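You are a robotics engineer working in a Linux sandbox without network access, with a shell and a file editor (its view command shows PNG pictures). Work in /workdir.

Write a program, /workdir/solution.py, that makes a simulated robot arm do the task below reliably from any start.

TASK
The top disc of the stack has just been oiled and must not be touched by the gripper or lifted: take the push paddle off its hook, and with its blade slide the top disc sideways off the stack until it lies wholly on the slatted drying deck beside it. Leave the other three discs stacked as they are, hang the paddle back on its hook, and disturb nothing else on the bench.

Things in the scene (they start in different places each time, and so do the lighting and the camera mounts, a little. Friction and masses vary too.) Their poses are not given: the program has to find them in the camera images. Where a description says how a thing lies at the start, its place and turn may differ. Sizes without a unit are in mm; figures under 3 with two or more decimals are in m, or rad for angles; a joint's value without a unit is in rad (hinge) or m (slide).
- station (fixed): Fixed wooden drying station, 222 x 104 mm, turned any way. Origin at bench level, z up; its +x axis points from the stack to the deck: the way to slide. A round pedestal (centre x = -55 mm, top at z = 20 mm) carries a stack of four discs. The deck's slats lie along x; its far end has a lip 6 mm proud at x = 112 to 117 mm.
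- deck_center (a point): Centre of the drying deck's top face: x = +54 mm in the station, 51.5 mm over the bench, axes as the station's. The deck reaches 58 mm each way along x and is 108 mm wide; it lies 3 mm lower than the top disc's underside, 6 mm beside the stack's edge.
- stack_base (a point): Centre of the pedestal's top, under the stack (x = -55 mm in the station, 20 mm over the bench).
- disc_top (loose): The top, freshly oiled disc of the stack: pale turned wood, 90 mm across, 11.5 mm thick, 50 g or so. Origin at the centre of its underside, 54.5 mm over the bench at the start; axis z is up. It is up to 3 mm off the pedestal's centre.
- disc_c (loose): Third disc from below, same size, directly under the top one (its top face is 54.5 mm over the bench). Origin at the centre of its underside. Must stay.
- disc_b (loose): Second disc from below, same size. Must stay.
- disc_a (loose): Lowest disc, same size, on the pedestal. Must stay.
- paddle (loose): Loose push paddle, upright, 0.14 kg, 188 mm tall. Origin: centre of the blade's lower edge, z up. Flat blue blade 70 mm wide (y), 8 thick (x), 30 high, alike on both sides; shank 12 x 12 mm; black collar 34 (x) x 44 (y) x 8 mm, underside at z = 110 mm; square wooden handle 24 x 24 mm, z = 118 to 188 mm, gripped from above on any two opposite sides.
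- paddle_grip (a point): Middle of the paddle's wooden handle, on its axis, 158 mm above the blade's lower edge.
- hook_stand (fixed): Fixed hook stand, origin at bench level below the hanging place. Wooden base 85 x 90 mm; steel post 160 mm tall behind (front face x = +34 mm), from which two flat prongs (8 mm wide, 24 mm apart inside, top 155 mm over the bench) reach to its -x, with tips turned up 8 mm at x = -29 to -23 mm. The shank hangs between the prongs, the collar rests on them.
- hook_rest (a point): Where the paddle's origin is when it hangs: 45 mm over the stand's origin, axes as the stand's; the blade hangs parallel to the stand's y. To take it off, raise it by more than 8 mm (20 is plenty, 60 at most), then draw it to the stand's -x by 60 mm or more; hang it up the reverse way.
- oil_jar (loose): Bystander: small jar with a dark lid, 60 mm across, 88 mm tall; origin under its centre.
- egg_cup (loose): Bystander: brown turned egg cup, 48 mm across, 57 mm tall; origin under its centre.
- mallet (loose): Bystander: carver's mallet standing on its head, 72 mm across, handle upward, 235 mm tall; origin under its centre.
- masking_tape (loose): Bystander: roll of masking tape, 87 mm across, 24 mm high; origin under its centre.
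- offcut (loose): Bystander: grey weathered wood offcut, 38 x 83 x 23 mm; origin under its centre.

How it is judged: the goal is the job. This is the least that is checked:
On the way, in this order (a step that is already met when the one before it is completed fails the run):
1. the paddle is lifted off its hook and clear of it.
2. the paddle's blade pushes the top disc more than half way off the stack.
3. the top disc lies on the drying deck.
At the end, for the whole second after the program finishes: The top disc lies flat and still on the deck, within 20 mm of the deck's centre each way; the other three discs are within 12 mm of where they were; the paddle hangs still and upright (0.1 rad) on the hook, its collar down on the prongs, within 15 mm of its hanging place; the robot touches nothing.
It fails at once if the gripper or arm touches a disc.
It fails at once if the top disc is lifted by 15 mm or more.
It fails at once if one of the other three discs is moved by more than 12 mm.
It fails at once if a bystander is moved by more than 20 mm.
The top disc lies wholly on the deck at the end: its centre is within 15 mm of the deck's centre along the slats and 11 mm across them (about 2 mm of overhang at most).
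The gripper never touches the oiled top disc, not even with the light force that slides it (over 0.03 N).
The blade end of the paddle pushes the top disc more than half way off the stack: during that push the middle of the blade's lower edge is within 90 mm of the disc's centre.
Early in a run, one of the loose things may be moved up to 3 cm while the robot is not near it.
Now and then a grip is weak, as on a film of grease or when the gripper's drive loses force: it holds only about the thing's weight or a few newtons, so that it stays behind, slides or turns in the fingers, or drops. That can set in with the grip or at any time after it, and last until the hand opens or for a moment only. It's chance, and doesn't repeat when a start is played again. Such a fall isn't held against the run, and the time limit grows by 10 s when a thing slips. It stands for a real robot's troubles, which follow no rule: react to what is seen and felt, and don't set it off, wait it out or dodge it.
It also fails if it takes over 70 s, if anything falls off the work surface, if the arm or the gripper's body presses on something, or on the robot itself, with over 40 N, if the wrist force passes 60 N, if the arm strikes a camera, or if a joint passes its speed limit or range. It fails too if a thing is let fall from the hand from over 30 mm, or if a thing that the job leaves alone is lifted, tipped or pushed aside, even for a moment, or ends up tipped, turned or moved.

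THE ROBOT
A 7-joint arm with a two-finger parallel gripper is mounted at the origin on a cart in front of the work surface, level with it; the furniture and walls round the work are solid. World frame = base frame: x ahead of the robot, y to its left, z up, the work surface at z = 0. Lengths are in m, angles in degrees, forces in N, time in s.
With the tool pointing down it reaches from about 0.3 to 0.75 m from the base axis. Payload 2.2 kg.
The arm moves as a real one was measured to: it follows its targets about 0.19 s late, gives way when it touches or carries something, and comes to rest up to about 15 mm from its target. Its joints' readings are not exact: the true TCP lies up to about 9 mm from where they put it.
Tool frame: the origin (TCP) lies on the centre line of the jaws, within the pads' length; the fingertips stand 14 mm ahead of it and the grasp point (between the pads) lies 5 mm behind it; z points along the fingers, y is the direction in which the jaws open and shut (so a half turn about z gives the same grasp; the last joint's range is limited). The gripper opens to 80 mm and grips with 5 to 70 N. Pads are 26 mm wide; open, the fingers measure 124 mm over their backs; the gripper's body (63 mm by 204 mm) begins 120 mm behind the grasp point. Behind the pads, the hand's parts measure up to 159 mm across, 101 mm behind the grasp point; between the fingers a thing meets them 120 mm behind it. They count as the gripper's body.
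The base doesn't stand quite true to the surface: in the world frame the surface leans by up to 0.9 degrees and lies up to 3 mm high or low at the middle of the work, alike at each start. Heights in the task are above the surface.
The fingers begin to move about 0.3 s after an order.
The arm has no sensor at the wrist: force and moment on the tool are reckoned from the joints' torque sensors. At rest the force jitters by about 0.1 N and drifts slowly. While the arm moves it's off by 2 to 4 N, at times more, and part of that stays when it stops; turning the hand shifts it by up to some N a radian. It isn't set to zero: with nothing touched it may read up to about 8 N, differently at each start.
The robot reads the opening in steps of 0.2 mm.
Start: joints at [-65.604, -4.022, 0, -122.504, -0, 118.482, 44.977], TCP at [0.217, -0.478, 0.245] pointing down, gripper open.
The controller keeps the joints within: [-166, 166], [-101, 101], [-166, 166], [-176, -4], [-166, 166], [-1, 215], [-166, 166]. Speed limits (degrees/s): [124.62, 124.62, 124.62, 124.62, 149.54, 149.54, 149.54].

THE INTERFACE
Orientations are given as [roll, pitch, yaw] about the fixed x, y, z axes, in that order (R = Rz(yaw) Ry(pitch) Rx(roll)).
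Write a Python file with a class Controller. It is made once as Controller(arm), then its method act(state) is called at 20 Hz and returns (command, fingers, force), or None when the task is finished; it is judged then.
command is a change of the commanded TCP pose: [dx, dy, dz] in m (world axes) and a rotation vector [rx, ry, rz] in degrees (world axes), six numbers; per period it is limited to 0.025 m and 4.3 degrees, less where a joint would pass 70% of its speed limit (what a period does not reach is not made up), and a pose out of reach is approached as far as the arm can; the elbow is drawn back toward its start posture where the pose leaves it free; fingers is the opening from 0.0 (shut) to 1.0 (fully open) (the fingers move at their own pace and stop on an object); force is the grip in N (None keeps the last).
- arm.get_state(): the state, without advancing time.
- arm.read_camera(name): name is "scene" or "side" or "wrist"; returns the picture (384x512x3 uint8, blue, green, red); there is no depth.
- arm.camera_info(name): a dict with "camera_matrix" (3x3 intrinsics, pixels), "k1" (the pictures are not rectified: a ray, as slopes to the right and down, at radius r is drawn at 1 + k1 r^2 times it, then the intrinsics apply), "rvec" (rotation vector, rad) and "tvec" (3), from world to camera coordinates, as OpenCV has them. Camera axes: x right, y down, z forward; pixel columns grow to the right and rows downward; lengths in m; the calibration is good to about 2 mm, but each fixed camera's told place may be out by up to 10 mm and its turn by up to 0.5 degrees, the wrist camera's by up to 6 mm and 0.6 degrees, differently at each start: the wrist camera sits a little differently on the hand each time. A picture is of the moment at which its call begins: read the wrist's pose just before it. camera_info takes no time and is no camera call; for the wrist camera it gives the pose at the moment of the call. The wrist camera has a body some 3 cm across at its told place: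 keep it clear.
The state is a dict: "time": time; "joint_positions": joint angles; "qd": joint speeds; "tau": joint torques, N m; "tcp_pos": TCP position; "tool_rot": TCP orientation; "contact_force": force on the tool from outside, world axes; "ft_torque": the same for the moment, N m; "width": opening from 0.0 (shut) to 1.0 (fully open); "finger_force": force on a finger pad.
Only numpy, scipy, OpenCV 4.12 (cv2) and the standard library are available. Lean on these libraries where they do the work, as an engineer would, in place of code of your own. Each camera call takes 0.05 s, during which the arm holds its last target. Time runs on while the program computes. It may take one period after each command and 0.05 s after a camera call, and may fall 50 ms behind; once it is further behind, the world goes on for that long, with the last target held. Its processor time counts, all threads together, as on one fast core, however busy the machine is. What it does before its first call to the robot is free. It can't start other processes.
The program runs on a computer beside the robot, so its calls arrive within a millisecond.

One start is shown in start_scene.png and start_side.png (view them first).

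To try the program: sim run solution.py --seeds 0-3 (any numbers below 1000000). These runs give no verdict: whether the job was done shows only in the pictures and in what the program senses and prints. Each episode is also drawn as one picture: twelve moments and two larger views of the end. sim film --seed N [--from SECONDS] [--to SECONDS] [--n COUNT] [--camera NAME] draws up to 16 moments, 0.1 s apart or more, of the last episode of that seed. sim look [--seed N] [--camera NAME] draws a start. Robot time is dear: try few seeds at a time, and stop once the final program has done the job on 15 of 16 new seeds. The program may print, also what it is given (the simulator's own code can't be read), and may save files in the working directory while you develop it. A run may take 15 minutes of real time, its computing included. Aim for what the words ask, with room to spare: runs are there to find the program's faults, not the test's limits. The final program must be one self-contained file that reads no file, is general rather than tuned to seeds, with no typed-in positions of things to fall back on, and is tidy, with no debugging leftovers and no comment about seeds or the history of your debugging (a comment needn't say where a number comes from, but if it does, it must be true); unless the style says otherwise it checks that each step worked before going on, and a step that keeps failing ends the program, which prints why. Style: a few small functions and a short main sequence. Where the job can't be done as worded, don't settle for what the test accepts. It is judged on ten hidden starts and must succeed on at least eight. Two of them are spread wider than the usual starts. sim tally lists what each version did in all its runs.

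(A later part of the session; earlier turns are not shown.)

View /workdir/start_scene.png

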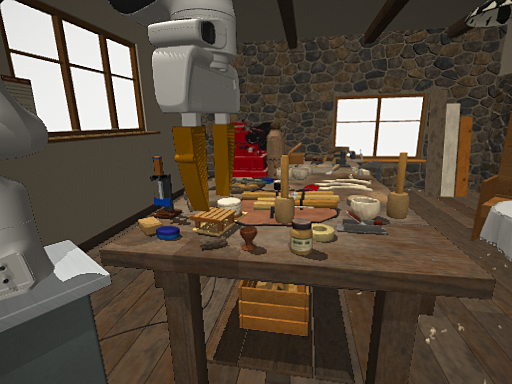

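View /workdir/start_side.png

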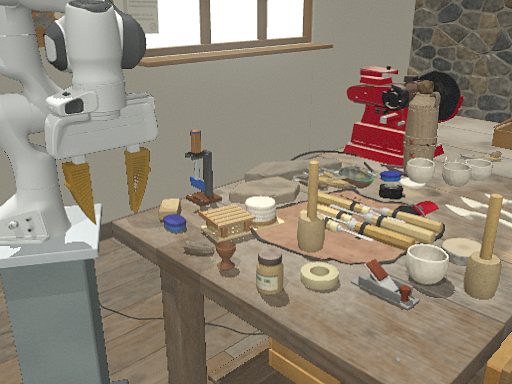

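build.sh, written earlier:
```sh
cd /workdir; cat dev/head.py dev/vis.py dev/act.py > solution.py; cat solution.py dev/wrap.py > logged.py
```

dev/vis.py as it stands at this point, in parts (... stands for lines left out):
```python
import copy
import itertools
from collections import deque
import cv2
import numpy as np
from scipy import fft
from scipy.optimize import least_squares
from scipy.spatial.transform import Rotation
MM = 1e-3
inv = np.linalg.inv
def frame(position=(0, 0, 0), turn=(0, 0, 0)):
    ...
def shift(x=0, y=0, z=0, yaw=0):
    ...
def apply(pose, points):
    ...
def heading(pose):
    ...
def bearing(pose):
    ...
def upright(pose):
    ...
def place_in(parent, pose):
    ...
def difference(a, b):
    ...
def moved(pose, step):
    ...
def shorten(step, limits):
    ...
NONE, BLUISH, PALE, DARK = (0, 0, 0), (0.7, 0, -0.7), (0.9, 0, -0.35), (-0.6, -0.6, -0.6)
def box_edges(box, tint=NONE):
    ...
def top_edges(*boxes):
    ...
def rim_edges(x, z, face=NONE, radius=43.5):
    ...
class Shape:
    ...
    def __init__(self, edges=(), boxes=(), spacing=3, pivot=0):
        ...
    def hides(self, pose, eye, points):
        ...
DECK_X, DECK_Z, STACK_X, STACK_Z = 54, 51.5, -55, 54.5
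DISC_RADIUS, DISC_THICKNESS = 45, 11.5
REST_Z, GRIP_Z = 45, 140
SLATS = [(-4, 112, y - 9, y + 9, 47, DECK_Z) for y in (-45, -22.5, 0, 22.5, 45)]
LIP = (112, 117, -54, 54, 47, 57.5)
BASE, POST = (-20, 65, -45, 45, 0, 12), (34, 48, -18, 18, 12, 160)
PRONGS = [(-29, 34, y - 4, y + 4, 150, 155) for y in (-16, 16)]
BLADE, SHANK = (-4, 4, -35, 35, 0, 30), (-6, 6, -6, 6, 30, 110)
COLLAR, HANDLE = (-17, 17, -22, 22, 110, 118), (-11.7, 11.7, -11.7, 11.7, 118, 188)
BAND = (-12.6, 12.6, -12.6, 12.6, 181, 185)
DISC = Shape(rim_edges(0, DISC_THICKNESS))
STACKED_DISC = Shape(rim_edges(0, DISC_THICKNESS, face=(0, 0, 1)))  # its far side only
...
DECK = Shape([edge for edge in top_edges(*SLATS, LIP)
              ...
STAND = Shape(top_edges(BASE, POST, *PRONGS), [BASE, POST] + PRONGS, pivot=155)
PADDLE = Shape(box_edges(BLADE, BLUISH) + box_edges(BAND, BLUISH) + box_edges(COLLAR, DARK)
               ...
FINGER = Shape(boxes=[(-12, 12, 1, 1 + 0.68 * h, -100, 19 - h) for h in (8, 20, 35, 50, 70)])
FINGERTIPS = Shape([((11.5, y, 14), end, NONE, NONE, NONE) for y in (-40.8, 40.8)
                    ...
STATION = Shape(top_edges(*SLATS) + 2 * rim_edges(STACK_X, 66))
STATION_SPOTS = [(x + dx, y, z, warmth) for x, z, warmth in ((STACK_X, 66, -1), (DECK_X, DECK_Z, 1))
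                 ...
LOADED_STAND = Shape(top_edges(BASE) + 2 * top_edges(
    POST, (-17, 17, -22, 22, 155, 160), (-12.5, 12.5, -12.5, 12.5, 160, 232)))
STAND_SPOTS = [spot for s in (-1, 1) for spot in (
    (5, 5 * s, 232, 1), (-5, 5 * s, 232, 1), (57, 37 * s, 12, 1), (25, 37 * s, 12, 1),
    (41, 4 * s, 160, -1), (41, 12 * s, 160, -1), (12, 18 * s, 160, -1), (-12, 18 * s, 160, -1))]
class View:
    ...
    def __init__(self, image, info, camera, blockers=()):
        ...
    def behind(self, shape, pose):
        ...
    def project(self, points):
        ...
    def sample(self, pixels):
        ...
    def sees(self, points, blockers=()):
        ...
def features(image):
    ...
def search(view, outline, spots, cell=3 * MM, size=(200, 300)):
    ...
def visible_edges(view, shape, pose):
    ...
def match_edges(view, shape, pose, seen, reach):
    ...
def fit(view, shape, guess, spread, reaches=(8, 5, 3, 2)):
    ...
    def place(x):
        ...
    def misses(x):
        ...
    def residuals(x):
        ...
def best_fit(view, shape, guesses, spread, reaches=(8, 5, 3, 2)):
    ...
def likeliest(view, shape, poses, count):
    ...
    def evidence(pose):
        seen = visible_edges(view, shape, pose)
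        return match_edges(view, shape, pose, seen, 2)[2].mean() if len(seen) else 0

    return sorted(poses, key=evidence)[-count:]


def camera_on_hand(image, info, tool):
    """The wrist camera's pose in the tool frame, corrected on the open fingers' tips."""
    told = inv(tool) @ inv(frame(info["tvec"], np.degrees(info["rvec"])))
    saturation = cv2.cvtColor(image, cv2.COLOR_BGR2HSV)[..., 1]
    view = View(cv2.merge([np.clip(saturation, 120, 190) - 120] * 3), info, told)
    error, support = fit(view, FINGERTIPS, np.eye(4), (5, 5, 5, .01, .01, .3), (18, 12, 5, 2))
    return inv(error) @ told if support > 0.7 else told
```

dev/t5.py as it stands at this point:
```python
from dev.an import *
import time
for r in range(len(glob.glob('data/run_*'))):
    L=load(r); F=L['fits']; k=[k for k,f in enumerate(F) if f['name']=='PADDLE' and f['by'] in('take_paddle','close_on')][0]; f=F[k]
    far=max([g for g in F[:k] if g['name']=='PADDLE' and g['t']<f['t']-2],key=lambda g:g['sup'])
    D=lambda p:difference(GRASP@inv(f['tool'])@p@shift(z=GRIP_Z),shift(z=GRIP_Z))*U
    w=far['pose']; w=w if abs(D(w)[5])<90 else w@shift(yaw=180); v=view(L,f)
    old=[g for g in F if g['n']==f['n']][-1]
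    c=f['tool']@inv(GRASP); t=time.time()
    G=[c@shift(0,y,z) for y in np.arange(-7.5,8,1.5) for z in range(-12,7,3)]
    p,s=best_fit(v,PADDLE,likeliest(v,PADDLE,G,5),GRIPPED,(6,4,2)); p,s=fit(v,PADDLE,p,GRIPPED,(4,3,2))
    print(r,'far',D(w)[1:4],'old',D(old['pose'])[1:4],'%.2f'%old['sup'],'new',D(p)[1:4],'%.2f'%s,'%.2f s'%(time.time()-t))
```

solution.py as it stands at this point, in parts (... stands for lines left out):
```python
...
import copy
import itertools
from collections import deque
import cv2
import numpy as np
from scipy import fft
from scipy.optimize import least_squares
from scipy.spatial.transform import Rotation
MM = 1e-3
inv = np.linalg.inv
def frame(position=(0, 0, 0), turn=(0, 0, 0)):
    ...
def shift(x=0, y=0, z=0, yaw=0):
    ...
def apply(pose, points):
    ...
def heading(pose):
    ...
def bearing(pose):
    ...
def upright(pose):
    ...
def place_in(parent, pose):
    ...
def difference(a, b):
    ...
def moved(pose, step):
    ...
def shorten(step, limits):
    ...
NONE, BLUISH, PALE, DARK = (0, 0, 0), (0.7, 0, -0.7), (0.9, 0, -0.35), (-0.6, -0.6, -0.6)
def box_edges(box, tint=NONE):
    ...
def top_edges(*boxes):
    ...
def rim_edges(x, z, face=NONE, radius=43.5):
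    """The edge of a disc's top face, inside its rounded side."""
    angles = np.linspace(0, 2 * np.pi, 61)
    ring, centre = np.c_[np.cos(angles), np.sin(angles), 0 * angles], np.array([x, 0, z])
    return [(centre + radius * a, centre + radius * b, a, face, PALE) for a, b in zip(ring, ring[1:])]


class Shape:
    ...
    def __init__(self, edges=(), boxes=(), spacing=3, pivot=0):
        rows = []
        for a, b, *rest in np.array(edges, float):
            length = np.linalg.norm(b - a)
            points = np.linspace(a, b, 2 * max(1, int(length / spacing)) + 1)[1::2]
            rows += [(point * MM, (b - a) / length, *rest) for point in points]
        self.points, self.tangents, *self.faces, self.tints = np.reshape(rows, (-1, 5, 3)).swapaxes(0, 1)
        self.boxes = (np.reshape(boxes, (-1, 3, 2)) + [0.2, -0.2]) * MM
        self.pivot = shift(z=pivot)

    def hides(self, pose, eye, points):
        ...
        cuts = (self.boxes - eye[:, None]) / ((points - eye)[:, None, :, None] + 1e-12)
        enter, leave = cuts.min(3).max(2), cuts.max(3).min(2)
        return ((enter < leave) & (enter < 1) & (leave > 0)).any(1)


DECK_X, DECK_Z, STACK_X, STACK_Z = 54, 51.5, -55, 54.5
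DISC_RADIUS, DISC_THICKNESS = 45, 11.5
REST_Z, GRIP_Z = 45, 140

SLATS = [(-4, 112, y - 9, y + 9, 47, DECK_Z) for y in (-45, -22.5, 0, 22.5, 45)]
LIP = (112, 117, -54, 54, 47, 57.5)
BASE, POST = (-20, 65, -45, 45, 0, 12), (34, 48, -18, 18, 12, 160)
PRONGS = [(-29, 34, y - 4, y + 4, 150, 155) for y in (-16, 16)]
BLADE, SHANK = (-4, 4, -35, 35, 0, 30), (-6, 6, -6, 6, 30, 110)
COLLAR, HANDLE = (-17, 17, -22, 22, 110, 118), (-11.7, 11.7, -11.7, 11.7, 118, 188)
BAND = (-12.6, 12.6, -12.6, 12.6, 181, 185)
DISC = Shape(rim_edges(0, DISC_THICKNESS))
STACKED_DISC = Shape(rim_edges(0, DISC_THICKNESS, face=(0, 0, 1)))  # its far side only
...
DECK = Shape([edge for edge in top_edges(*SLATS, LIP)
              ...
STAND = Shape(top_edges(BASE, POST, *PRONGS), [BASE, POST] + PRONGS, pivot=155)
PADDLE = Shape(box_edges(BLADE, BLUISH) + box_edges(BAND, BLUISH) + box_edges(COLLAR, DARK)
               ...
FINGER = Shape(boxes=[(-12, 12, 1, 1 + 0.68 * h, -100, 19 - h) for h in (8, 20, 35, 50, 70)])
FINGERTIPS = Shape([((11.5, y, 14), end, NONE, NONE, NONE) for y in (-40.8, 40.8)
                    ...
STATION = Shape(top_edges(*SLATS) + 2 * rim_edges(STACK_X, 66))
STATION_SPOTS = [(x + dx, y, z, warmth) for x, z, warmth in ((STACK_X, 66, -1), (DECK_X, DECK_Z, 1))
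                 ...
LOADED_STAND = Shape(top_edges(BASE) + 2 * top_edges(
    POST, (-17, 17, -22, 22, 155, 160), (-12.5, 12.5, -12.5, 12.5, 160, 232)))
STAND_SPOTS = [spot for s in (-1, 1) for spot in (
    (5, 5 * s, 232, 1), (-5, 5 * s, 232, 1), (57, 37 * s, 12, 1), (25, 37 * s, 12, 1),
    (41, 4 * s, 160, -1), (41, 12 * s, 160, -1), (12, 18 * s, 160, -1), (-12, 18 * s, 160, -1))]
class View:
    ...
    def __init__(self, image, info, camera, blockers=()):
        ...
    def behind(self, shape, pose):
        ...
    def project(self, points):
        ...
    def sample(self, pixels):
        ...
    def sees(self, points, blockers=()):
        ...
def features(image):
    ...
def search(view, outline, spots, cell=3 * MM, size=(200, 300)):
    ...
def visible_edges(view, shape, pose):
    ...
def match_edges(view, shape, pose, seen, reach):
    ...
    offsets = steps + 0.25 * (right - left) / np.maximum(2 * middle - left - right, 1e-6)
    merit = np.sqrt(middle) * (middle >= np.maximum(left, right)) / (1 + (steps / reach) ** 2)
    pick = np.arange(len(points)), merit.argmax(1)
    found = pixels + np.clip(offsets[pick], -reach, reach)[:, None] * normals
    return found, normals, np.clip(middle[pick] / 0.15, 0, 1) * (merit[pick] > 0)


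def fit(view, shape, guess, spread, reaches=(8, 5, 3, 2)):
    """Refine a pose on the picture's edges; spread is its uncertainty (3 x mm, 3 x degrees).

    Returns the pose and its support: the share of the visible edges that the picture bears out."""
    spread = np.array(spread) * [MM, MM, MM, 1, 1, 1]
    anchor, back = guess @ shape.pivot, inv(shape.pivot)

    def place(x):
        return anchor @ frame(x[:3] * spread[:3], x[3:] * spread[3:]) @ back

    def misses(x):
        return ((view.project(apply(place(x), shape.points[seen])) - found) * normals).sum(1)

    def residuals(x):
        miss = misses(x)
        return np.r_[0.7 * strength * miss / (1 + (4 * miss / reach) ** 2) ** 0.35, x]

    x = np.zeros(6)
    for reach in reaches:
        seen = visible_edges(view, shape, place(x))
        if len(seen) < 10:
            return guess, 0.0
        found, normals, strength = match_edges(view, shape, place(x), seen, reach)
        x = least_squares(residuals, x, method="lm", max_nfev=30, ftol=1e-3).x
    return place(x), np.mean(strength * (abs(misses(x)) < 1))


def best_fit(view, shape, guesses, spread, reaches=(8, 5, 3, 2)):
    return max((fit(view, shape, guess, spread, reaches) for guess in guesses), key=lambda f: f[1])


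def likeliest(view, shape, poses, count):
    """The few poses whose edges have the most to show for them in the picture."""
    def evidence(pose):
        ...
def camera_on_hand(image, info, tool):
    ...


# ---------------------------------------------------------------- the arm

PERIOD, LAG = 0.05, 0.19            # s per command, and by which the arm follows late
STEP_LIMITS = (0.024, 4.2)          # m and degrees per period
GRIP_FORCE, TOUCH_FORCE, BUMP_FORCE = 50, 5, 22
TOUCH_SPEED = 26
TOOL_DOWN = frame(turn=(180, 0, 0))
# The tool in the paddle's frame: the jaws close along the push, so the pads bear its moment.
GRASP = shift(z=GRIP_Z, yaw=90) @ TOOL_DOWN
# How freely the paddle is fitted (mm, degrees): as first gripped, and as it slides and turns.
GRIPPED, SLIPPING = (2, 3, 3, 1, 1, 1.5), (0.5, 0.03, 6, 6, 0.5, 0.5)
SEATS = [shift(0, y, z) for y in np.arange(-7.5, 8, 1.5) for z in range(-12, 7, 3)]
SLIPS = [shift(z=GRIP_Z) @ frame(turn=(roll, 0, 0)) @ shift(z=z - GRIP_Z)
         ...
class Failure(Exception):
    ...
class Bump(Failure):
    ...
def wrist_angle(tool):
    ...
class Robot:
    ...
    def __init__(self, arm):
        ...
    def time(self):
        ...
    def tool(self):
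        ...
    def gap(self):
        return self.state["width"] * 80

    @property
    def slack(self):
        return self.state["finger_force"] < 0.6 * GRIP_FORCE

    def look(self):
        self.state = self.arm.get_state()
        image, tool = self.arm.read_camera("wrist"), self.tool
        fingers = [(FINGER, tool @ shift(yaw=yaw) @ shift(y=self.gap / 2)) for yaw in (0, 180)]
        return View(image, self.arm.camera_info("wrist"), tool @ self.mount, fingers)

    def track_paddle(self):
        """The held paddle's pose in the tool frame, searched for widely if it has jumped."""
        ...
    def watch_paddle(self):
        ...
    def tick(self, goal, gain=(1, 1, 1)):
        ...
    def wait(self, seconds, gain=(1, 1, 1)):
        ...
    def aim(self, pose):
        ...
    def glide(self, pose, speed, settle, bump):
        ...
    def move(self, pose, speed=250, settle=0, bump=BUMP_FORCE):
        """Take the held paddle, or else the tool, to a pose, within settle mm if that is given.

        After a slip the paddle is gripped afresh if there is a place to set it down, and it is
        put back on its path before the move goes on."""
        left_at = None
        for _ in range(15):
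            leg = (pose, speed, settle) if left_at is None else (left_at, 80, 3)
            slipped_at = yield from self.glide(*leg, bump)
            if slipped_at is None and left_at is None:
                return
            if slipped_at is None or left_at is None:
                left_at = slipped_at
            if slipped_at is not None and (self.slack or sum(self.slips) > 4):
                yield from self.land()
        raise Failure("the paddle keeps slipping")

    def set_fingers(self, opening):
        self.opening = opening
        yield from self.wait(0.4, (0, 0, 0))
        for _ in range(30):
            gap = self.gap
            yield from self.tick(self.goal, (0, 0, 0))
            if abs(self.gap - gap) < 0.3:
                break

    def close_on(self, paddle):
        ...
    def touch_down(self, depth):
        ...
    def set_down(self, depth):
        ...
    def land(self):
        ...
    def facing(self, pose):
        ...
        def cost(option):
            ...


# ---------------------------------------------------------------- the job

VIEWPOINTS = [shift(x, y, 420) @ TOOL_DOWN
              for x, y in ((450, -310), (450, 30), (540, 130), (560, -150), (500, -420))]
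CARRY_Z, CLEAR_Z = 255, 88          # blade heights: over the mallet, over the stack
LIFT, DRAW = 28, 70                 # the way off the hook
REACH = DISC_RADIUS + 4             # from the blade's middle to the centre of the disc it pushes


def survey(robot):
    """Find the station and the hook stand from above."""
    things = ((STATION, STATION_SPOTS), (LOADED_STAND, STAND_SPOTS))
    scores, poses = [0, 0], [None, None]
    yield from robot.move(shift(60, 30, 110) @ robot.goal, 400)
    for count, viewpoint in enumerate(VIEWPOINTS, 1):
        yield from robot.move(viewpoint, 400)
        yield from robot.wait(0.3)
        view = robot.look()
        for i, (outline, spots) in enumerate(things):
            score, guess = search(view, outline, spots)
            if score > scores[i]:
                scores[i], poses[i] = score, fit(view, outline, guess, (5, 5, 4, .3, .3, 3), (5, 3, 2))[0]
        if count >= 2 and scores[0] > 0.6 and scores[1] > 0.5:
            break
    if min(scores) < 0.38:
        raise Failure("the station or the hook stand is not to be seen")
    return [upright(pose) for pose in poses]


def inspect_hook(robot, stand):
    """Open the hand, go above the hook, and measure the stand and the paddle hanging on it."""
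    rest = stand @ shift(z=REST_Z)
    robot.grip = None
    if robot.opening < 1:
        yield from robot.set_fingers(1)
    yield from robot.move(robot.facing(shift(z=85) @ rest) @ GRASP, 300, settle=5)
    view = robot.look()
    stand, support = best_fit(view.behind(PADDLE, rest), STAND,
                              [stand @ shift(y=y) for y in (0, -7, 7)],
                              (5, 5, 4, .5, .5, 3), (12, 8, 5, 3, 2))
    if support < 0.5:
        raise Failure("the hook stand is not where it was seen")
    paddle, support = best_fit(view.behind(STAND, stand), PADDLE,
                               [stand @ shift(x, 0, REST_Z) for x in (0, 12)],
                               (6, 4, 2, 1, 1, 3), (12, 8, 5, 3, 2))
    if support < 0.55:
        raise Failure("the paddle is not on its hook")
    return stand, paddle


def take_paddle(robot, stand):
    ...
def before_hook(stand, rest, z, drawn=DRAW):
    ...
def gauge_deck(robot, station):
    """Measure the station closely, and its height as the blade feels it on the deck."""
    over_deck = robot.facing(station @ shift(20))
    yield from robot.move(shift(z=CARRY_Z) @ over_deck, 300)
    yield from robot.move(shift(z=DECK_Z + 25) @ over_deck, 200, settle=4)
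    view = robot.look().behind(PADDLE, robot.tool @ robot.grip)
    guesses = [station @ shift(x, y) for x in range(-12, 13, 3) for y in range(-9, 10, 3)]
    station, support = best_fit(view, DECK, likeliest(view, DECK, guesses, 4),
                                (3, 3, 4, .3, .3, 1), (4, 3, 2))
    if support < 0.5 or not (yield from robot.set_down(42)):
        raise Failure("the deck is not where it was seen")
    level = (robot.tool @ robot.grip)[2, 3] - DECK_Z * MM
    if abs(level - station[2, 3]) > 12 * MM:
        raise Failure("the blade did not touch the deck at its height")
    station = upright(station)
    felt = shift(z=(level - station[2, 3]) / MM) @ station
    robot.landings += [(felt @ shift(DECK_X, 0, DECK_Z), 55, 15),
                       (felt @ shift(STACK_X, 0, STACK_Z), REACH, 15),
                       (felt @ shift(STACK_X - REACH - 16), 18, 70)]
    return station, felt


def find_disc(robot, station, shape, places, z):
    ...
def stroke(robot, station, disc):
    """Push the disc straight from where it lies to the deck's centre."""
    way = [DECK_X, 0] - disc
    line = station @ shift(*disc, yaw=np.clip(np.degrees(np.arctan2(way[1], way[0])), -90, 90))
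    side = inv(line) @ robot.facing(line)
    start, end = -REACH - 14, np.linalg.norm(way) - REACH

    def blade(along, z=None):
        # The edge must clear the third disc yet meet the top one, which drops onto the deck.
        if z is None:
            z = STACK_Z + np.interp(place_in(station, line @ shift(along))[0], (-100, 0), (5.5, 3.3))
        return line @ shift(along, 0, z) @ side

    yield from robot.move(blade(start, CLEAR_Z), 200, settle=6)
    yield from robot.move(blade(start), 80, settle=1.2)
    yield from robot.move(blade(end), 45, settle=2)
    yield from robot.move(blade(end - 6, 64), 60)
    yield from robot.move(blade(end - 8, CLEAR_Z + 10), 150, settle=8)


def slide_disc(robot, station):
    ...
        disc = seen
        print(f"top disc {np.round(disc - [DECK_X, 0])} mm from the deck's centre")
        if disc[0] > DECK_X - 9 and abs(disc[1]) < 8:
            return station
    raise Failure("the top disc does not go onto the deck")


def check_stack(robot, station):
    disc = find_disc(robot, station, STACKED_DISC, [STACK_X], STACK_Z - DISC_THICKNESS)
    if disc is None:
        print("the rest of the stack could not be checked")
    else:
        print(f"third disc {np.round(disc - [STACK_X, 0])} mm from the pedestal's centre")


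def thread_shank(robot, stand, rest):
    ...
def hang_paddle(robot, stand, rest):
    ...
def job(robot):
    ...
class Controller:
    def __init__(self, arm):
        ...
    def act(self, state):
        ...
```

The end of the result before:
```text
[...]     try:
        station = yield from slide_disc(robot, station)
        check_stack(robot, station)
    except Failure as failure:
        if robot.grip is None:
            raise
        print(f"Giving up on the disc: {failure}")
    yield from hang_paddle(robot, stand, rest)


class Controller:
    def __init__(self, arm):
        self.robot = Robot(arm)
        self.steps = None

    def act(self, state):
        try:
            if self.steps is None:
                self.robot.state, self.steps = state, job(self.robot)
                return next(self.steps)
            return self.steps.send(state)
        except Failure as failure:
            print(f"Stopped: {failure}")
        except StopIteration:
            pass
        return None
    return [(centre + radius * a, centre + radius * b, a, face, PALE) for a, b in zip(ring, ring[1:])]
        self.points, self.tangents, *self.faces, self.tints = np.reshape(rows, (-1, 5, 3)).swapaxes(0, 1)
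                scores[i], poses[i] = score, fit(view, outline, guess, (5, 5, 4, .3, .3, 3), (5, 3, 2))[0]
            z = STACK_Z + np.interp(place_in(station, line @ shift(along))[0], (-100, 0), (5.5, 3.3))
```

```bash
cd /workdir; python3 - <<'E'
from dev.ed import *
s=open('dev/act.py').read()
s=between(s,"        left_at = None\n",'        raise Failure("the paddle keeps','''        legs = [(pose, speed, settle)]
        for _ in range(15):
            slipped_at = yield from self.glide(*legs[-1], bump)
            if slipped_at is None:
                legs.pop()
                if not legs:
                    return
                continue
            if len(legs) == 1:
                legs.append((slipped_at, 80, 3))
            if self.slack or sum(self.slips) > 4:
                yield from self.land()
''')
s=rep(s,'''                scores[i], poses[i] = score, fit(view, outline, guess, (5, 5, 4, .3, .3, 3), (5, 3, 2))[0]
''','''                scores[i] = score
                poses[i], _ = fit(view, outline, guess, (5, 5, 4, .3, .3, 3), (5, 3, 2))
''')
s=between(s,"    def blade(along","    yield from robot.move(blade(start, CLEAR_Z)",'''    def blade(along, z=None):
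        if z is None:
            x = place_in(station, line @ shift(along))[0]
            z = np.interp(x, (STACK_X - DISC_RADIUS, 0), PUSH_Z)
        return line @ shift(along, 0, z) @ side

''')
s=rep(s,"LIFT, DRAW =","PUSH_Z = (60, 57.8)                 # above the third disc, sinking as the top one drops 3 mm\nLIFT, DRAW =")
s=rep(s,"SEATS = [","# Starting guesses for those two fits.\nSEATS = [")
s=rep(s,"TOUCH_SPEED = 26","TOUCH_SPEED = 26                    # mm/s")
s=rep(s,'''def check_stack(robot, station):
''','''def check_stack(robot, station):
    """Report where the disc now on top of the stack lies."""
''')
s=rep(s,'''    def set_fingers(self, opening):
''','''    def set_fingers(self, opening):
        """Order an opening and wait until the fingers have stopped."""
''')
s=rep(s,'''    def look(self):
''','''    def look(self):
        """Take a picture with the wrist camera."""
''')
s=rep(s,'''felt = shift(z=(level - station[2, 3]) / MM) @ station''','''felt = shift(z=(level - station[2, 3]) / MM) @ station''')
s=rep(s,'"""Measure the station closely, and its height as the blade feels it on the deck."""','"""The station\'s pose as seen from close by, and that pose at the height the blade feels."""')
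open('dev/act.py','w').write(s)
s=open('dev/vis.py').read()
s=rep(s,"face, PALE) for a, b in zip(ring, ring[1:])]","face, PALE)\n            for a, b in zip(ring, ring[1:])]")
s=rep(s,"        self.points, self.tangents, *self.faces, self.tints = np.reshape(rows, (-1, 5, 3)).swapaxes(0, 1)","        columns = np.reshape(rows, (-1, 5, 3)).swapaxes(0, 1)\n        self.points, self.tangents, *self.faces, self.tints = columns")
s=rep(s,'''def best_fit(view, shape, guesses, spread, reaches=(8, 5, 3, 2)):
''','''def best_fit(view, shape, guesses, spread, reaches):
    """The best supported of the fits from several guesses."""
''')
s=rep(s,"def fit(view, shape, guess, spread, reaches=(8, 5, 3, 2)):","def fit(view, shape, guess, spread, reaches):")
s=rep(s,"    Returns the pose and its support","    There is one round for each reach, the distance in pixels over which edges are matched.\n    Returns the pose and its support")
s=rep(s,"REST_Z, GRIP_Z = 45, 140","REST_Z, GRIP_Z = 45, 140    # the hanging blade over the bench; the TCP over the blade's edge")
open('dev/vis.py','w').write(s)
E
sh dev/build.sh; awk 'length>100' solution.py
mk(){ (cat logged.py dev/inj.py; echo "WHEN,DELAY,TICKS,GAP=$2") > inj_$1.py; }
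mk a "'\"stroke\" in w and z<64',25,999,24.0"
mk b "'\"stroke\" in w and z<64',5,999,24.0"
mk c "'\"stroke\" in w and z<64',45,999,24.0"
i=23; for n in a b c; do sim run inj_$n.py --seeds $i > o_$n.txt & i=$((i+3)); done; wait; cat o_[abc].txt
```

```text
seed 23: ran (54.21 s, 2.06 s of it while the program computed)
  peaks (forces smoothed over 0.04 s; joint_speed as a share of its limit): {'wrist_N': 6.89, 'joint_speed': 0.42}
  printed:
    data/run_1799215869437.pkl
    INJECT 24.6
    25.0 s: the grip has lost its force
    25.1 s: the paddle slipped by [-1. -0. -2.] mm
    25.3 s: the paddle slipped by [-0.  0. -3.] mm
    26.2 s: the paddle slipped by [-0.  1.  2.] mm
    26.5 s: the paddle slipped by [-0.  2.  4.] mm
    26.6 s: gripping afresh
    top disc [ 1. -1.] mm from the deck's centre
    third disc [-3. -0.] mm from the pedestal's centre
    paddle [13. -5. -0.] mm from its hanging place
    paddle [-18.   1.   3.] mm from its hanging place
    Stopped: the paddle does not hang in its place
seed 23 drawn, picture: /workdir/pics/film_41_23.png
1 run
seed 26: ran (47.51 s, 2.01 s of it while the program computed)
  peaks (forces smoothed over 0.04 s; joint_speed as a share of its limit): {'wrist_N': 5.09, 'joint_speed': 0.45}
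  printed:
    data/run_1799215869647.pkl
    INJECT 21.7083
    22.1 s: the grip has lost its force
    22.3 s: the paddle slipped by [ -1.  -1. -44.] mm
    22.6 s: the paddle slipped by [  2.  -2. -11.] mm
    23.4 s: the paddle slipped by [2. 2. 2.] mm
    23.7 s: the paddle slipped by [-0.  0.  3.] mm
    23.8 s: gripping afresh
    top disc [1. 1.] mm from the deck's centre
    third disc [3. 0.] mm from the pedestal's centre
    paddle [ 0. -4.  0.] mm from its hanging place
seed 26 drawn, picture: /workdir/pics/film_43_26.png
1 run
seed 29: ran (53.04 s, 1.74 s of it while the program computed)
  peaks (forces smoothed over 0.04 s; joint_speed as a share of its limit): {'wrist_N': 5.64, 'joint_speed': 0.48}
  printed:
    data/run_1799215869680.pkl
    13.2 s: the grip has lost its force
    13.5 s: the paddle slipped by [ 0.  3. -9.] mm
    19.7 s: gripping afresh
    INJECT 29.0083
    29.4 s: the grip has lost its force
    29.6 s: the paddle slipped by [-2. -0. -7.] mm
    30.2 s: the paddle slipped by [ 0.  0. -3.] mm
    30.3 s: the paddle slipped by [ 0. -0. -2.] mm
    30.5 s: the paddle slipped by [ 0. -1. -2.] mm
    31.7 s: the paddle slipped by [4. 1. 3.] mm
    32.0 s: the paddle slipped by [1. 0. 2.] mm
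    32.0 s: gripping afresh
    top disc [0. 1.] mm from the deck's centre
    the rest of the stack could not be checked
    paddle [3. 0. 0.] mm from its hanging place
seed 29 drawn, picture: /workdir/pics/film_42_29.png
1 run
```

```bash
cd /workdir; python3 -c "
from dev.an import *
L=load('869437'); 
for k,f in enumerate(L['fits']):
  if f['by'] in('inspect_hook','survey'): print(k,'%.1f'%f['t'],f['name'],'%.2f'%f['sup'],f['pose'][:3,3]*1e3,heading(f['pose']))
ks=[k for k,f in enumerate(L['fits']) if f['by']=='inspect_hook'][::5]; ims=[]
for k in ks:
  F=L['fits'][k:k+5]; v=view(L,F[0]); ims.append(draw(v,[(STAND,max(F[:3],key=lambda f:f['sup'])['pose']),(PADDLE,max(F[3:],key=lambda f:f['sup'])['pose'])],4)[480:1120,760:1400]); ims.append(draw(v,[],4)[480:1120,760:1400])
cv2.imwrite('m0.png',np.vstack([np.hstack(ims[::2]),np.hstack(ims[1::2])]))
"
```

View /workdir/m0.png

```text
1 2.1 STATION 0.91 [ 566.9 -251.4   -1.2] -105.1510083386913
2 2.1 LOADED_STAND 0.77 [ 487.7 -475.5   -0.8] 27.091236088111163
3 3.8 STATION 0.93 [ 566.8 -253.4    6.6] -105.09845094309547
4 7.6 STAND 0.49 [ 482.6 -474.9   -0.2] 27.46072433332268
5 7.6 STAND 0.39 [ 486.5 -482.4    2.2] 27.59362982700653
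6 7.6 STAND 0.53 [ 482.7 -474.8    1.6] 27.01237862921025
7 7.6 PADDLE 0.90 [ 491.7 -467.9   48. ] 27.74037257291201
8 7.6 PADDLE 0.90 [ 491.7 -467.9   48. ] 27.75450555315268
169 44.6 STAND 0.54 [ 482.1 -475.8    5. ] 27.307292337148375
170 44.6 STAND 0.45 [ 485.6 -481.6    5.3] 26.904585773987503
171 44.6 STAND 0.59 [ 481.7 -476.2    5.2] 28.644072788582907
172 44.6 PADDLE 0.87 [ 495.2 -473.1   50. ] 28.25029733848892
173 44.6 PADDLE 0.87 [ 495.3 -473.2   50. ] 28.25575073587839
190 52.7 STAND 0.61 [ 482.6 -476.4    4.3] 30.627927427563872
191 52.7 STAND 0.57 [ 486.2 -474.5    7.1] 28.027763275312793
192 52.7 STAND 0.58 [ 482.6 -476.2    3.9] 30.37378800163329
193 52.7 PADDLE 0.84 [ 466.9 -483.3   52.1] 25.824510731236806
194 52.7 PADDLE 0.49 [ 487.  -473.9   49.7] 28.208306754834368
```

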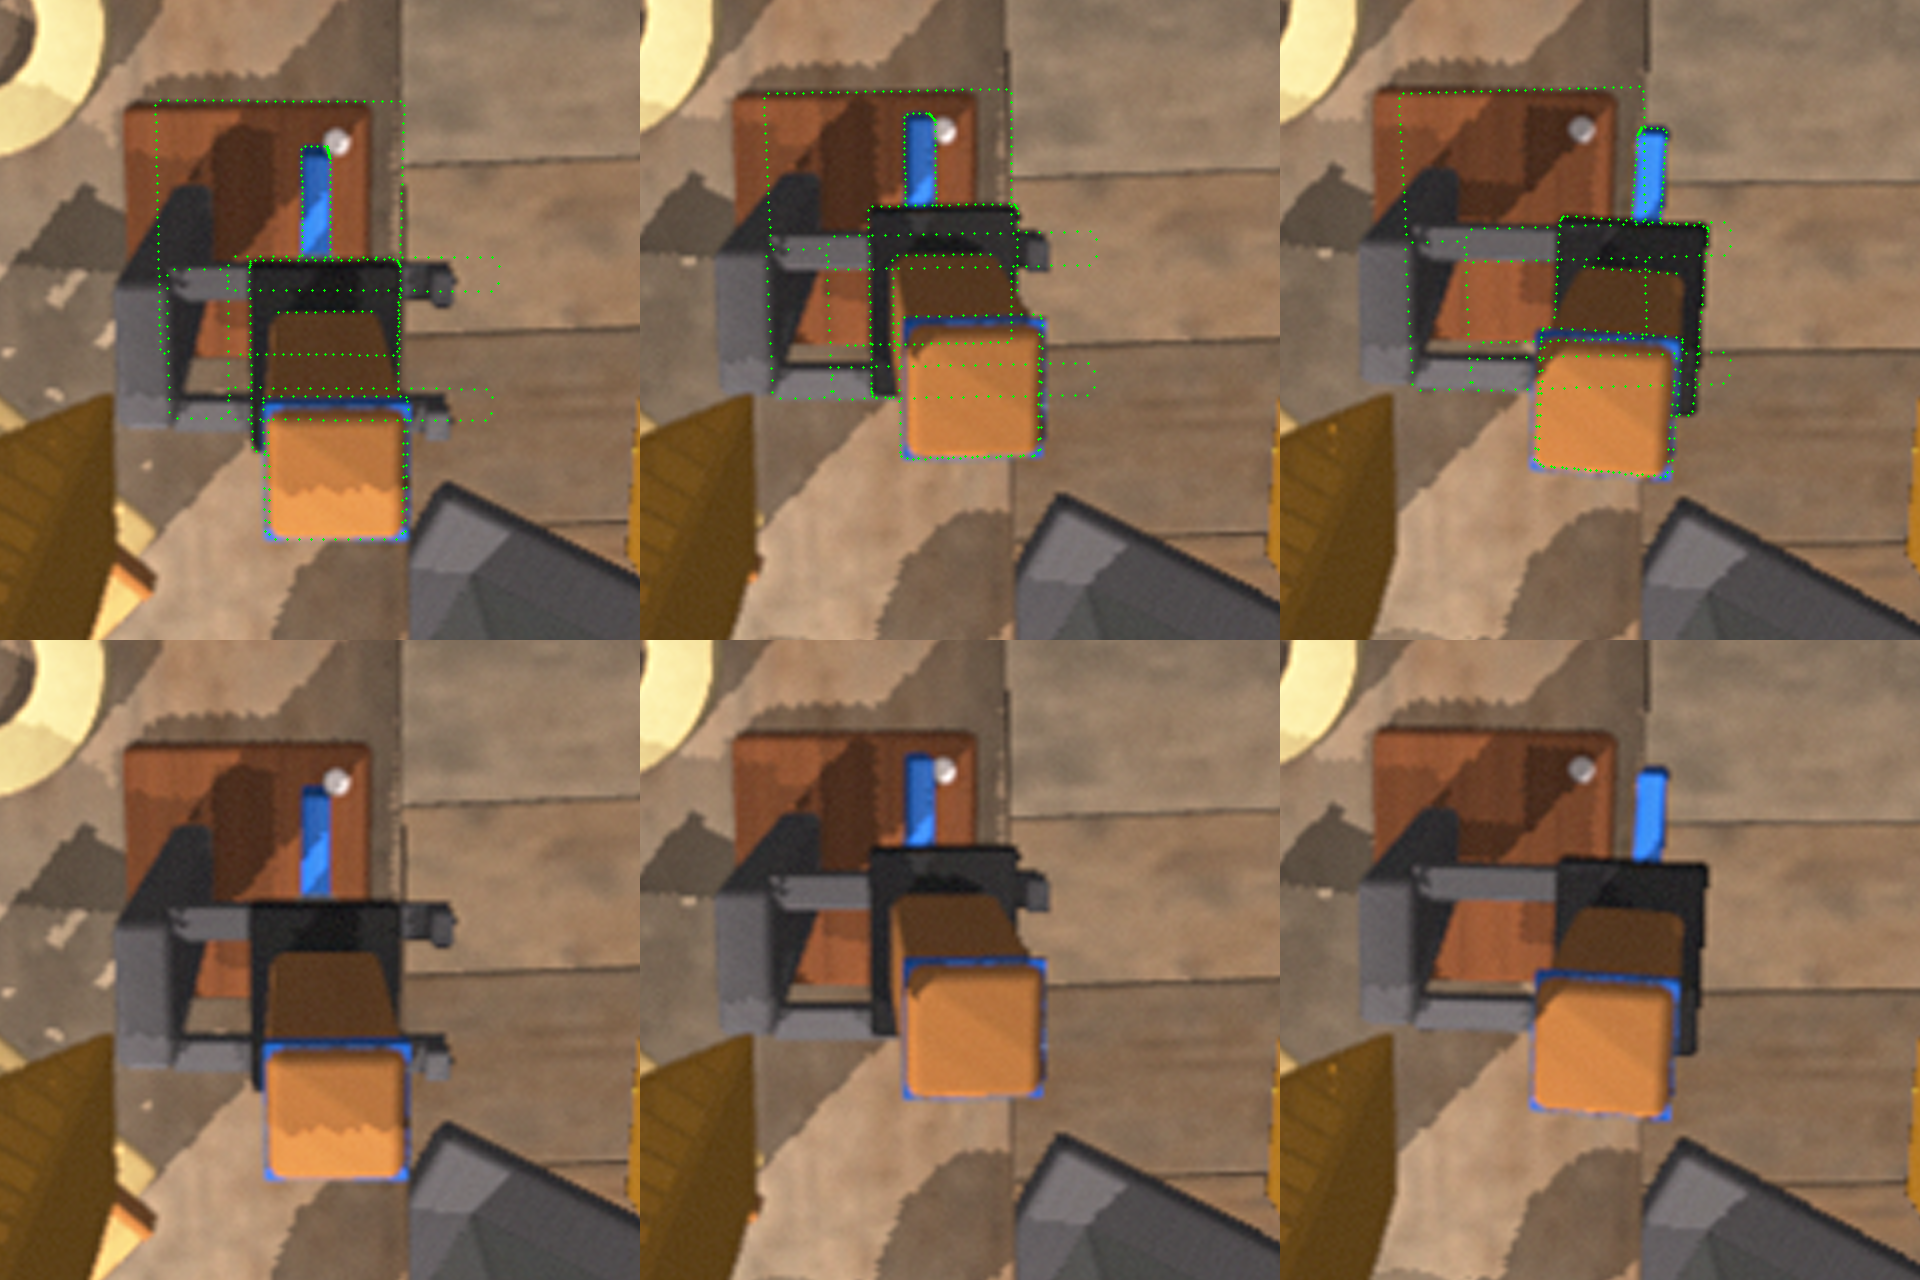

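```bash
cd /workdir; python3 - <<'E'
from dev.ed import *
s=open('dev/vis.py').read()
s=rep(s,"def camera_on_hand",'''def locate(view, shape, guess, span, spread):
    """Fit a shape that lies up to span (x, y) mm from a guess."""
    xs, ys = (np.arange(-half, half + 1, 3) for half in span)
    guesses = likeliest(view, shape, [guess @ shift(x, y) for x in xs for y in ys], 4)
    return best_fit(view, shape, guesses, spread, (6, 4, 3, 2))


def camera_on_hand''')
open('dev/vis.py','w').write(s)
s=open('dev/act.py').read()
s=between(s,"    guesses = [station @ shift(x, y)","    if support < 0.5 or not","    station, support = locate(view, DECK, station, (12, 9), (3, 3, 4, .3, .3, 1))\n")
s=between(s,"    stand, support = best_fit(view.behind(PADDLE","    return stand, paddle",'''    paddle, support = locate(view, PADDLE, rest, (18, 15), (4, 4, 4, 2, 2, 4))
    if support < 0.6:
        raise Failure("the paddle is not on its hook")
    guess = upright(paddle) @ shift(z=-REST_Z)
    stand, support = locate(view.behind(PADDLE, paddle), STAND, guess, (18, 6), (3, 3, 3, .7, .7, 3))
    if support < 0.6:
        raise Failure("the hook stand is not seen under the paddle")
''')
open('dev/act.py','w').write(s)
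E
sh dev/build.sh; cat > dev/t7.py <<'E'
from dev.an import *
import time
ims=[]
for r in range(1,len(glob.glob('data/run_*'))):
    L=load(r); ns=sorted({f['n'] for f in L['fits'] if f['by']=='inspect_hook'})
    for n in ns:
        F=[f for f in L['fits'] if f['n']==n]; v=view(L,F[0]); t=time.time(); old=max([f for f in F if f['name']=='STAND'],key=lambda f:f['sup'])
        p,s=locate(v,PADDLE,F[0]['guess']@shift(z=45),(18,15),(4,4,4,2,2,4))
        st,s2=locate(v.behind(PADDLE,p),STAND,upright(p)@shift(z=-45),(18,6),(3,3,3,.7,.7,3))
        print(r,'%.0f'%F[0]['t'],'%.2f %.2f (%.2f)'%(s,s2,old['sup']),'vs guess',place_in(F[0]['guess'],st),'vs old',place_in(old['pose'],st),'paddle',difference(inv(st)@p,shift(z=45))*U,'%.2f'%(time.time()-t))
E
OMP_NUM_THREADS=1 python3 -m dev.t7
```

```text
1 7 0.91 0.88 (0.82) vs guess [5.9 1.9 2.8] vs old [ 0.1 -0.  -1.1] paddle [-0.1  1.8 -1.7  0.2 -0.3 -0.4] 0.67
1 40 0.94 0.87 (0.89) vs guess [0.  0.  1.4] vs old [-0.1 -0.   1.2] paddle [-0.3  0.1 -0.1  0.4 -0.3  0.7] 0.64
2 7 0.87 0.89 (0.86) vs guess [-0.6 -0.9  1.2] vs old [-0.2 -0.6 -0.5] paddle [ 0.4  2.5 -1.2  0.4 -0.2  0.5] 0.67
2 38 0.85 0.89 (0.88) vs guess [ 0.1 -0.7  0.3] vs old [-0.1  0.1  0.6] paddle [-1.1 -3.  -0.7  0.5 -0.3 -0.7] 0.65
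3 7 0.97 0.92 (0.88) vs guess [2.8 2.9 1.4] vs old [ 0.1 -0.1  2.7] paddle [ 1.2 -0.6  1.1 -0.2 -0.5  0.6] 0.65
3 34 0.94 0.90 (0.94) vs guess [ 0.2 -0.1  0.9] vs old [0.1 0.1 0.6] paddle [ 0.4  0.5  0.8 -0.3 -0.4  0.4] 0.65
4 8 0.96 0.86 (0.84) vs guess [1.2 4.6 2.4] vs old [ 0.   0.  -1.6] paddle [ 0.   1.7 -2.4  0.3 -0.4  0.5] 0.73
4 40 0.85 0.86 (0.86) vs guess [ 0.2  0.  -1.1] vs old [ 0.   0.2 -0.6] paddle [-1.9 -1.4 -1.1  0.1 -0.4 -0.7] 0.72
5 6 0.93 0.95 (0.83) vs guess [4.8 3.3 1.5] vs old [-0.1 -0.2  2.2] paddle [ 1.  -0.7  0.2 -0.2 -0.7  0.2] 0.67
5 34 0.90 0.89 (0.89) vs guess [-0.1  0.1  0.9] vs old [-0.1  0.1  0.1] paddle [ 2.4 -1.1  0.5 -0.2 -0.8 -0.6] 0.65
6 6 0.95 0.87 (0.77) vs guess [ 4.  -0.6  3.4] vs old [-0.1 -0.4  0.9] paddle [ 0.3  1.3 -0.8 -0.  -0.2  0.4] 0.68
6 37 0.92 0.88 (0.86) vs guess [ 0.1 -0.7  2.7] vs old [-0.2 -0.2  1.9] paddle [ 0.1 -2.8 -0.3  0.1 -0.4 -0.3] 0.66
7 7 0.90 0.79 (0.74) vs guess [0.7 1.8 3.1] vs old [-0.  -0.3 -0.1] paddle [ 0.3  2.3 -1.8 -0.1 -0.1  0.1] 0.69
7 38 0.91 0.88 (0.94) vs guess [-0.  -0.4  1.9] vs old [-0.   0.1  0.5] paddle [-0.5 -1.9 -1.   0.1 -0.2  0.3] 0.64
8 6 0.93 0.91 (0.84) vs guess [ 4.  -0.2  2.8] vs old [-0.  -0.2  1.1] paddle [ 0.1  1.8 -0.5  0.6 -0.2  0.3] 0.67
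8 36 0.91 0.88 (0.89) vs guess [ 0.5 -0.5  1.3] vs old [0.  0.1 0.8] paddle [-0.1 -1.1  0.4  0.3 -0.2  0.1] 0.67
9 7 0.95 0.90 (0.88) vs guess [4.4 0.5 3.8] vs old [ 0.1 -0.4  0.5] paddle [ 0.4  1.3 -0.7  0.1 -0.1 -0.1] 0.69
9 41 0.86 0.88 (0.86) vs guess [ 0.2 -0.3  0.6] vs old [-0.1  0.2 -0.4] paddle [-1.6 -1.  -0.7  0.3 -0.4 -0.6] 0.66
10 7 0.93 0.89 (0.88) vs guess [ 6.7 -0.9  2.6] vs old [-0.1 -0.2  0.2] paddle [ 0.2  0.9  0.   0.  -0.2  0. ] 0.65
10 36 0.93 0.90 (0.89) vs guess [-0.1 -0.3  1. ] vs old [0.  0.  0.5] paddle [-1.  -2.5  0.1  0.5 -0.3  0.1] 0.66
11 7 0.96 0.84 (0.82) vs guess [1.7 4.9 2.4] vs old [ 0.1 -0.  -0.5] paddle [ 0.3  2.9 -1.8  0.2 -0.3 -0.3] 0.66
11 41 0.94 0.90 (0.89) vs guess [-0.   0.   1.1] vs old [0.  0.2 0.2] paddle [ 0.9 -1.3 -0.3  0.4 -0.1  0.3] 0.64
12 6 0.88 0.91 (0.90) vs guess [2.9 3.3 1.1] vs old [-0.1 -0.2  2.9] paddle [ 0.5 -0.7  1.5 -0.4 -0.4  0.1] 0.65
12 35 0.97 0.89 (0.90) vs guess [ 0.3 -0.2  1.3] vs old [-0.2  0.   1.5] paddle [ 2.3 -1.3  1.6 -0.4 -0.5 -0.1] 0.65
13 6 0.93 0.85 (0.82) vs guess [-0.7  3.4  0.9] vs old [0. 0. 1.] paddle [ 0.8 -0.6 -0.2 -0.  -0.4  0.1] 0.67
14 7 0.85 0.88 (0.75) vs guess [1.4 0.3 2.6] vs old [-0.  -0.3  0.1] paddle [ 0.1  3.8 -1.3  1.  -0.1 -0.3] 0.72
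14 45 0.87 0.86 (0.87) vs guess [ 0.2 -0.5  1.2] vs old [-0.1  0.1  0.4] paddle [ 0.4 -2.  -0.1  0.6 -0.2 -0.2] 0.67
15 8 0.91 0.93 (0.90) vs guess [6.3 5.6 3.6] vs old [ 0.  -0.  -0.3] paddle [-0.   1.4 -2.  -0.  -0.5 -0.2] 0.68
15 45 0.91 0.88 (0.90) vs guess [ 0.1  0.  -0.6] vs old [-0.   0.1 -0.3] paddle [ 2.9 -2.3 -0.7  0.1 -0.9 -0.3] 0.66
16 7 0.84 0.91 (0.85) vs guess [1.9 3.7 1.5] vs old [ 0.3 -0.3  0.3] paddle [ 0.2 -1.3 -0.2 -0.5 -0.4  0.3] 0.65
16 45 0.85 0.90 (0.88) vs guess [-0.2 -0.2  1. ] vs old [-0.2  0.   0.6] paddle [ 6.2 -0.9  0.1 -0.5 -0.8  0.3] 0.67
17 6 0.98 0.91 (0.87) vs guess [0.4 1.2 0.8] vs old [-0.  -0.1  2. ] paddle [ 0.7 -1.1  1.  -0.4 -0.3  0.4] 0.66
17 50 0.95 0.89 (0.92) vs guess [0.2 0.  1.3] vs old [-0.  -0.   0.4] paddle [ 1.3  1.1  0.5 -0.3 -0.5  0.2] 0.66
18 6 0.84 0.90 (0.91) vs guess [1.2 2.5 1.6] vs old [-0.  -0.1  2.2] paddle [ 0.6 -1.1  0.5 -0.5 -0.5 -0.2] 0.68
18 45 0.93 0.90 (0.90) vs guess [ 0.2 -0.2  3.3] vs old [-0.1  0.1  2.5] paddle [ 0.7 -1.3  0.1 -0.3 -0.4 -0.8] 0.69
19 6 0.95 0.84 (0.85) vs guess [0.  0.4 1.5] vs old [-0.2 -0.1  1.5] paddle [ 0.4 -1.1  0.3 -0.4 -0.2  0.4] 0.72
19 42 0.89 0.86 (0.81) vs guess [-0.2 -0.1  0.7] vs old [-0.5 -0.   0.7] paddle [ 1.3 -0.4  0.2 -0.3 -0.3 -0. ] 0.67
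20 8 0.90 0.78 (0.51) vs guess [6.4 2.3 6.9] vs old [10.6 -0.6  6. ] paddle [ 0.1  1.7 -2.9  0.2 -0.2  0.3] 0.73
21 8 0.91 0.80 (0.53) vs guess [6.4 2.4 6.9] vs old [10.5 -0.6  4.5] paddle [ 0.3  1.6 -2.6  0.3 -0.1  0.3] 0.68
21 45 0.88 0.85 (0.59) vs guess [10.4 -0.9  4.8] vs old [11.9 -0.4  1.3] paddle [ 1.3 -4.2 -3.1  0.2 -3.1  0.1] 0.70
21 53 0.54 0.86 (0.61) vs guess [12.  -0.3  2.5] vs old [11.2 -0.1  3.4] paddle [-5.  -2.  -1.  -0.6 -0.2 -1.3] 0.70
22 7 0.94 0.90 (0.77) vs guess [ 6.4 -0.1  3.7] vs old [-0.1 -0.2  0.6] paddle [ 0.3  1.3 -0.5 -0.  -0.2  0.1] 0.66
22 46 0.89 0.88 (0.85) vs guess [ 0.2 -0.4  1.6] vs old [0.3 0.  0.7] paddle [-0.1 -3.5 -0.5  0.1 -0.2 -0.3] 0.67
23 6 0.97 0.89 (0.87) vs guess [ 0.4  2.2 -0.9] vs old [ 0.1 -0.2  1.6] paddle [ 0.2 -0.5  1.7 -0.2 -0.3  0.4] 0.67
23 52 0.95 0.89 (0.89) vs guess [ 0.  -0.1  1.2] vs old [-0.  -0.   0.6] paddle [ 3.3  0.2  0.7 -0.2 -0.4 -0.6] 0.70
```

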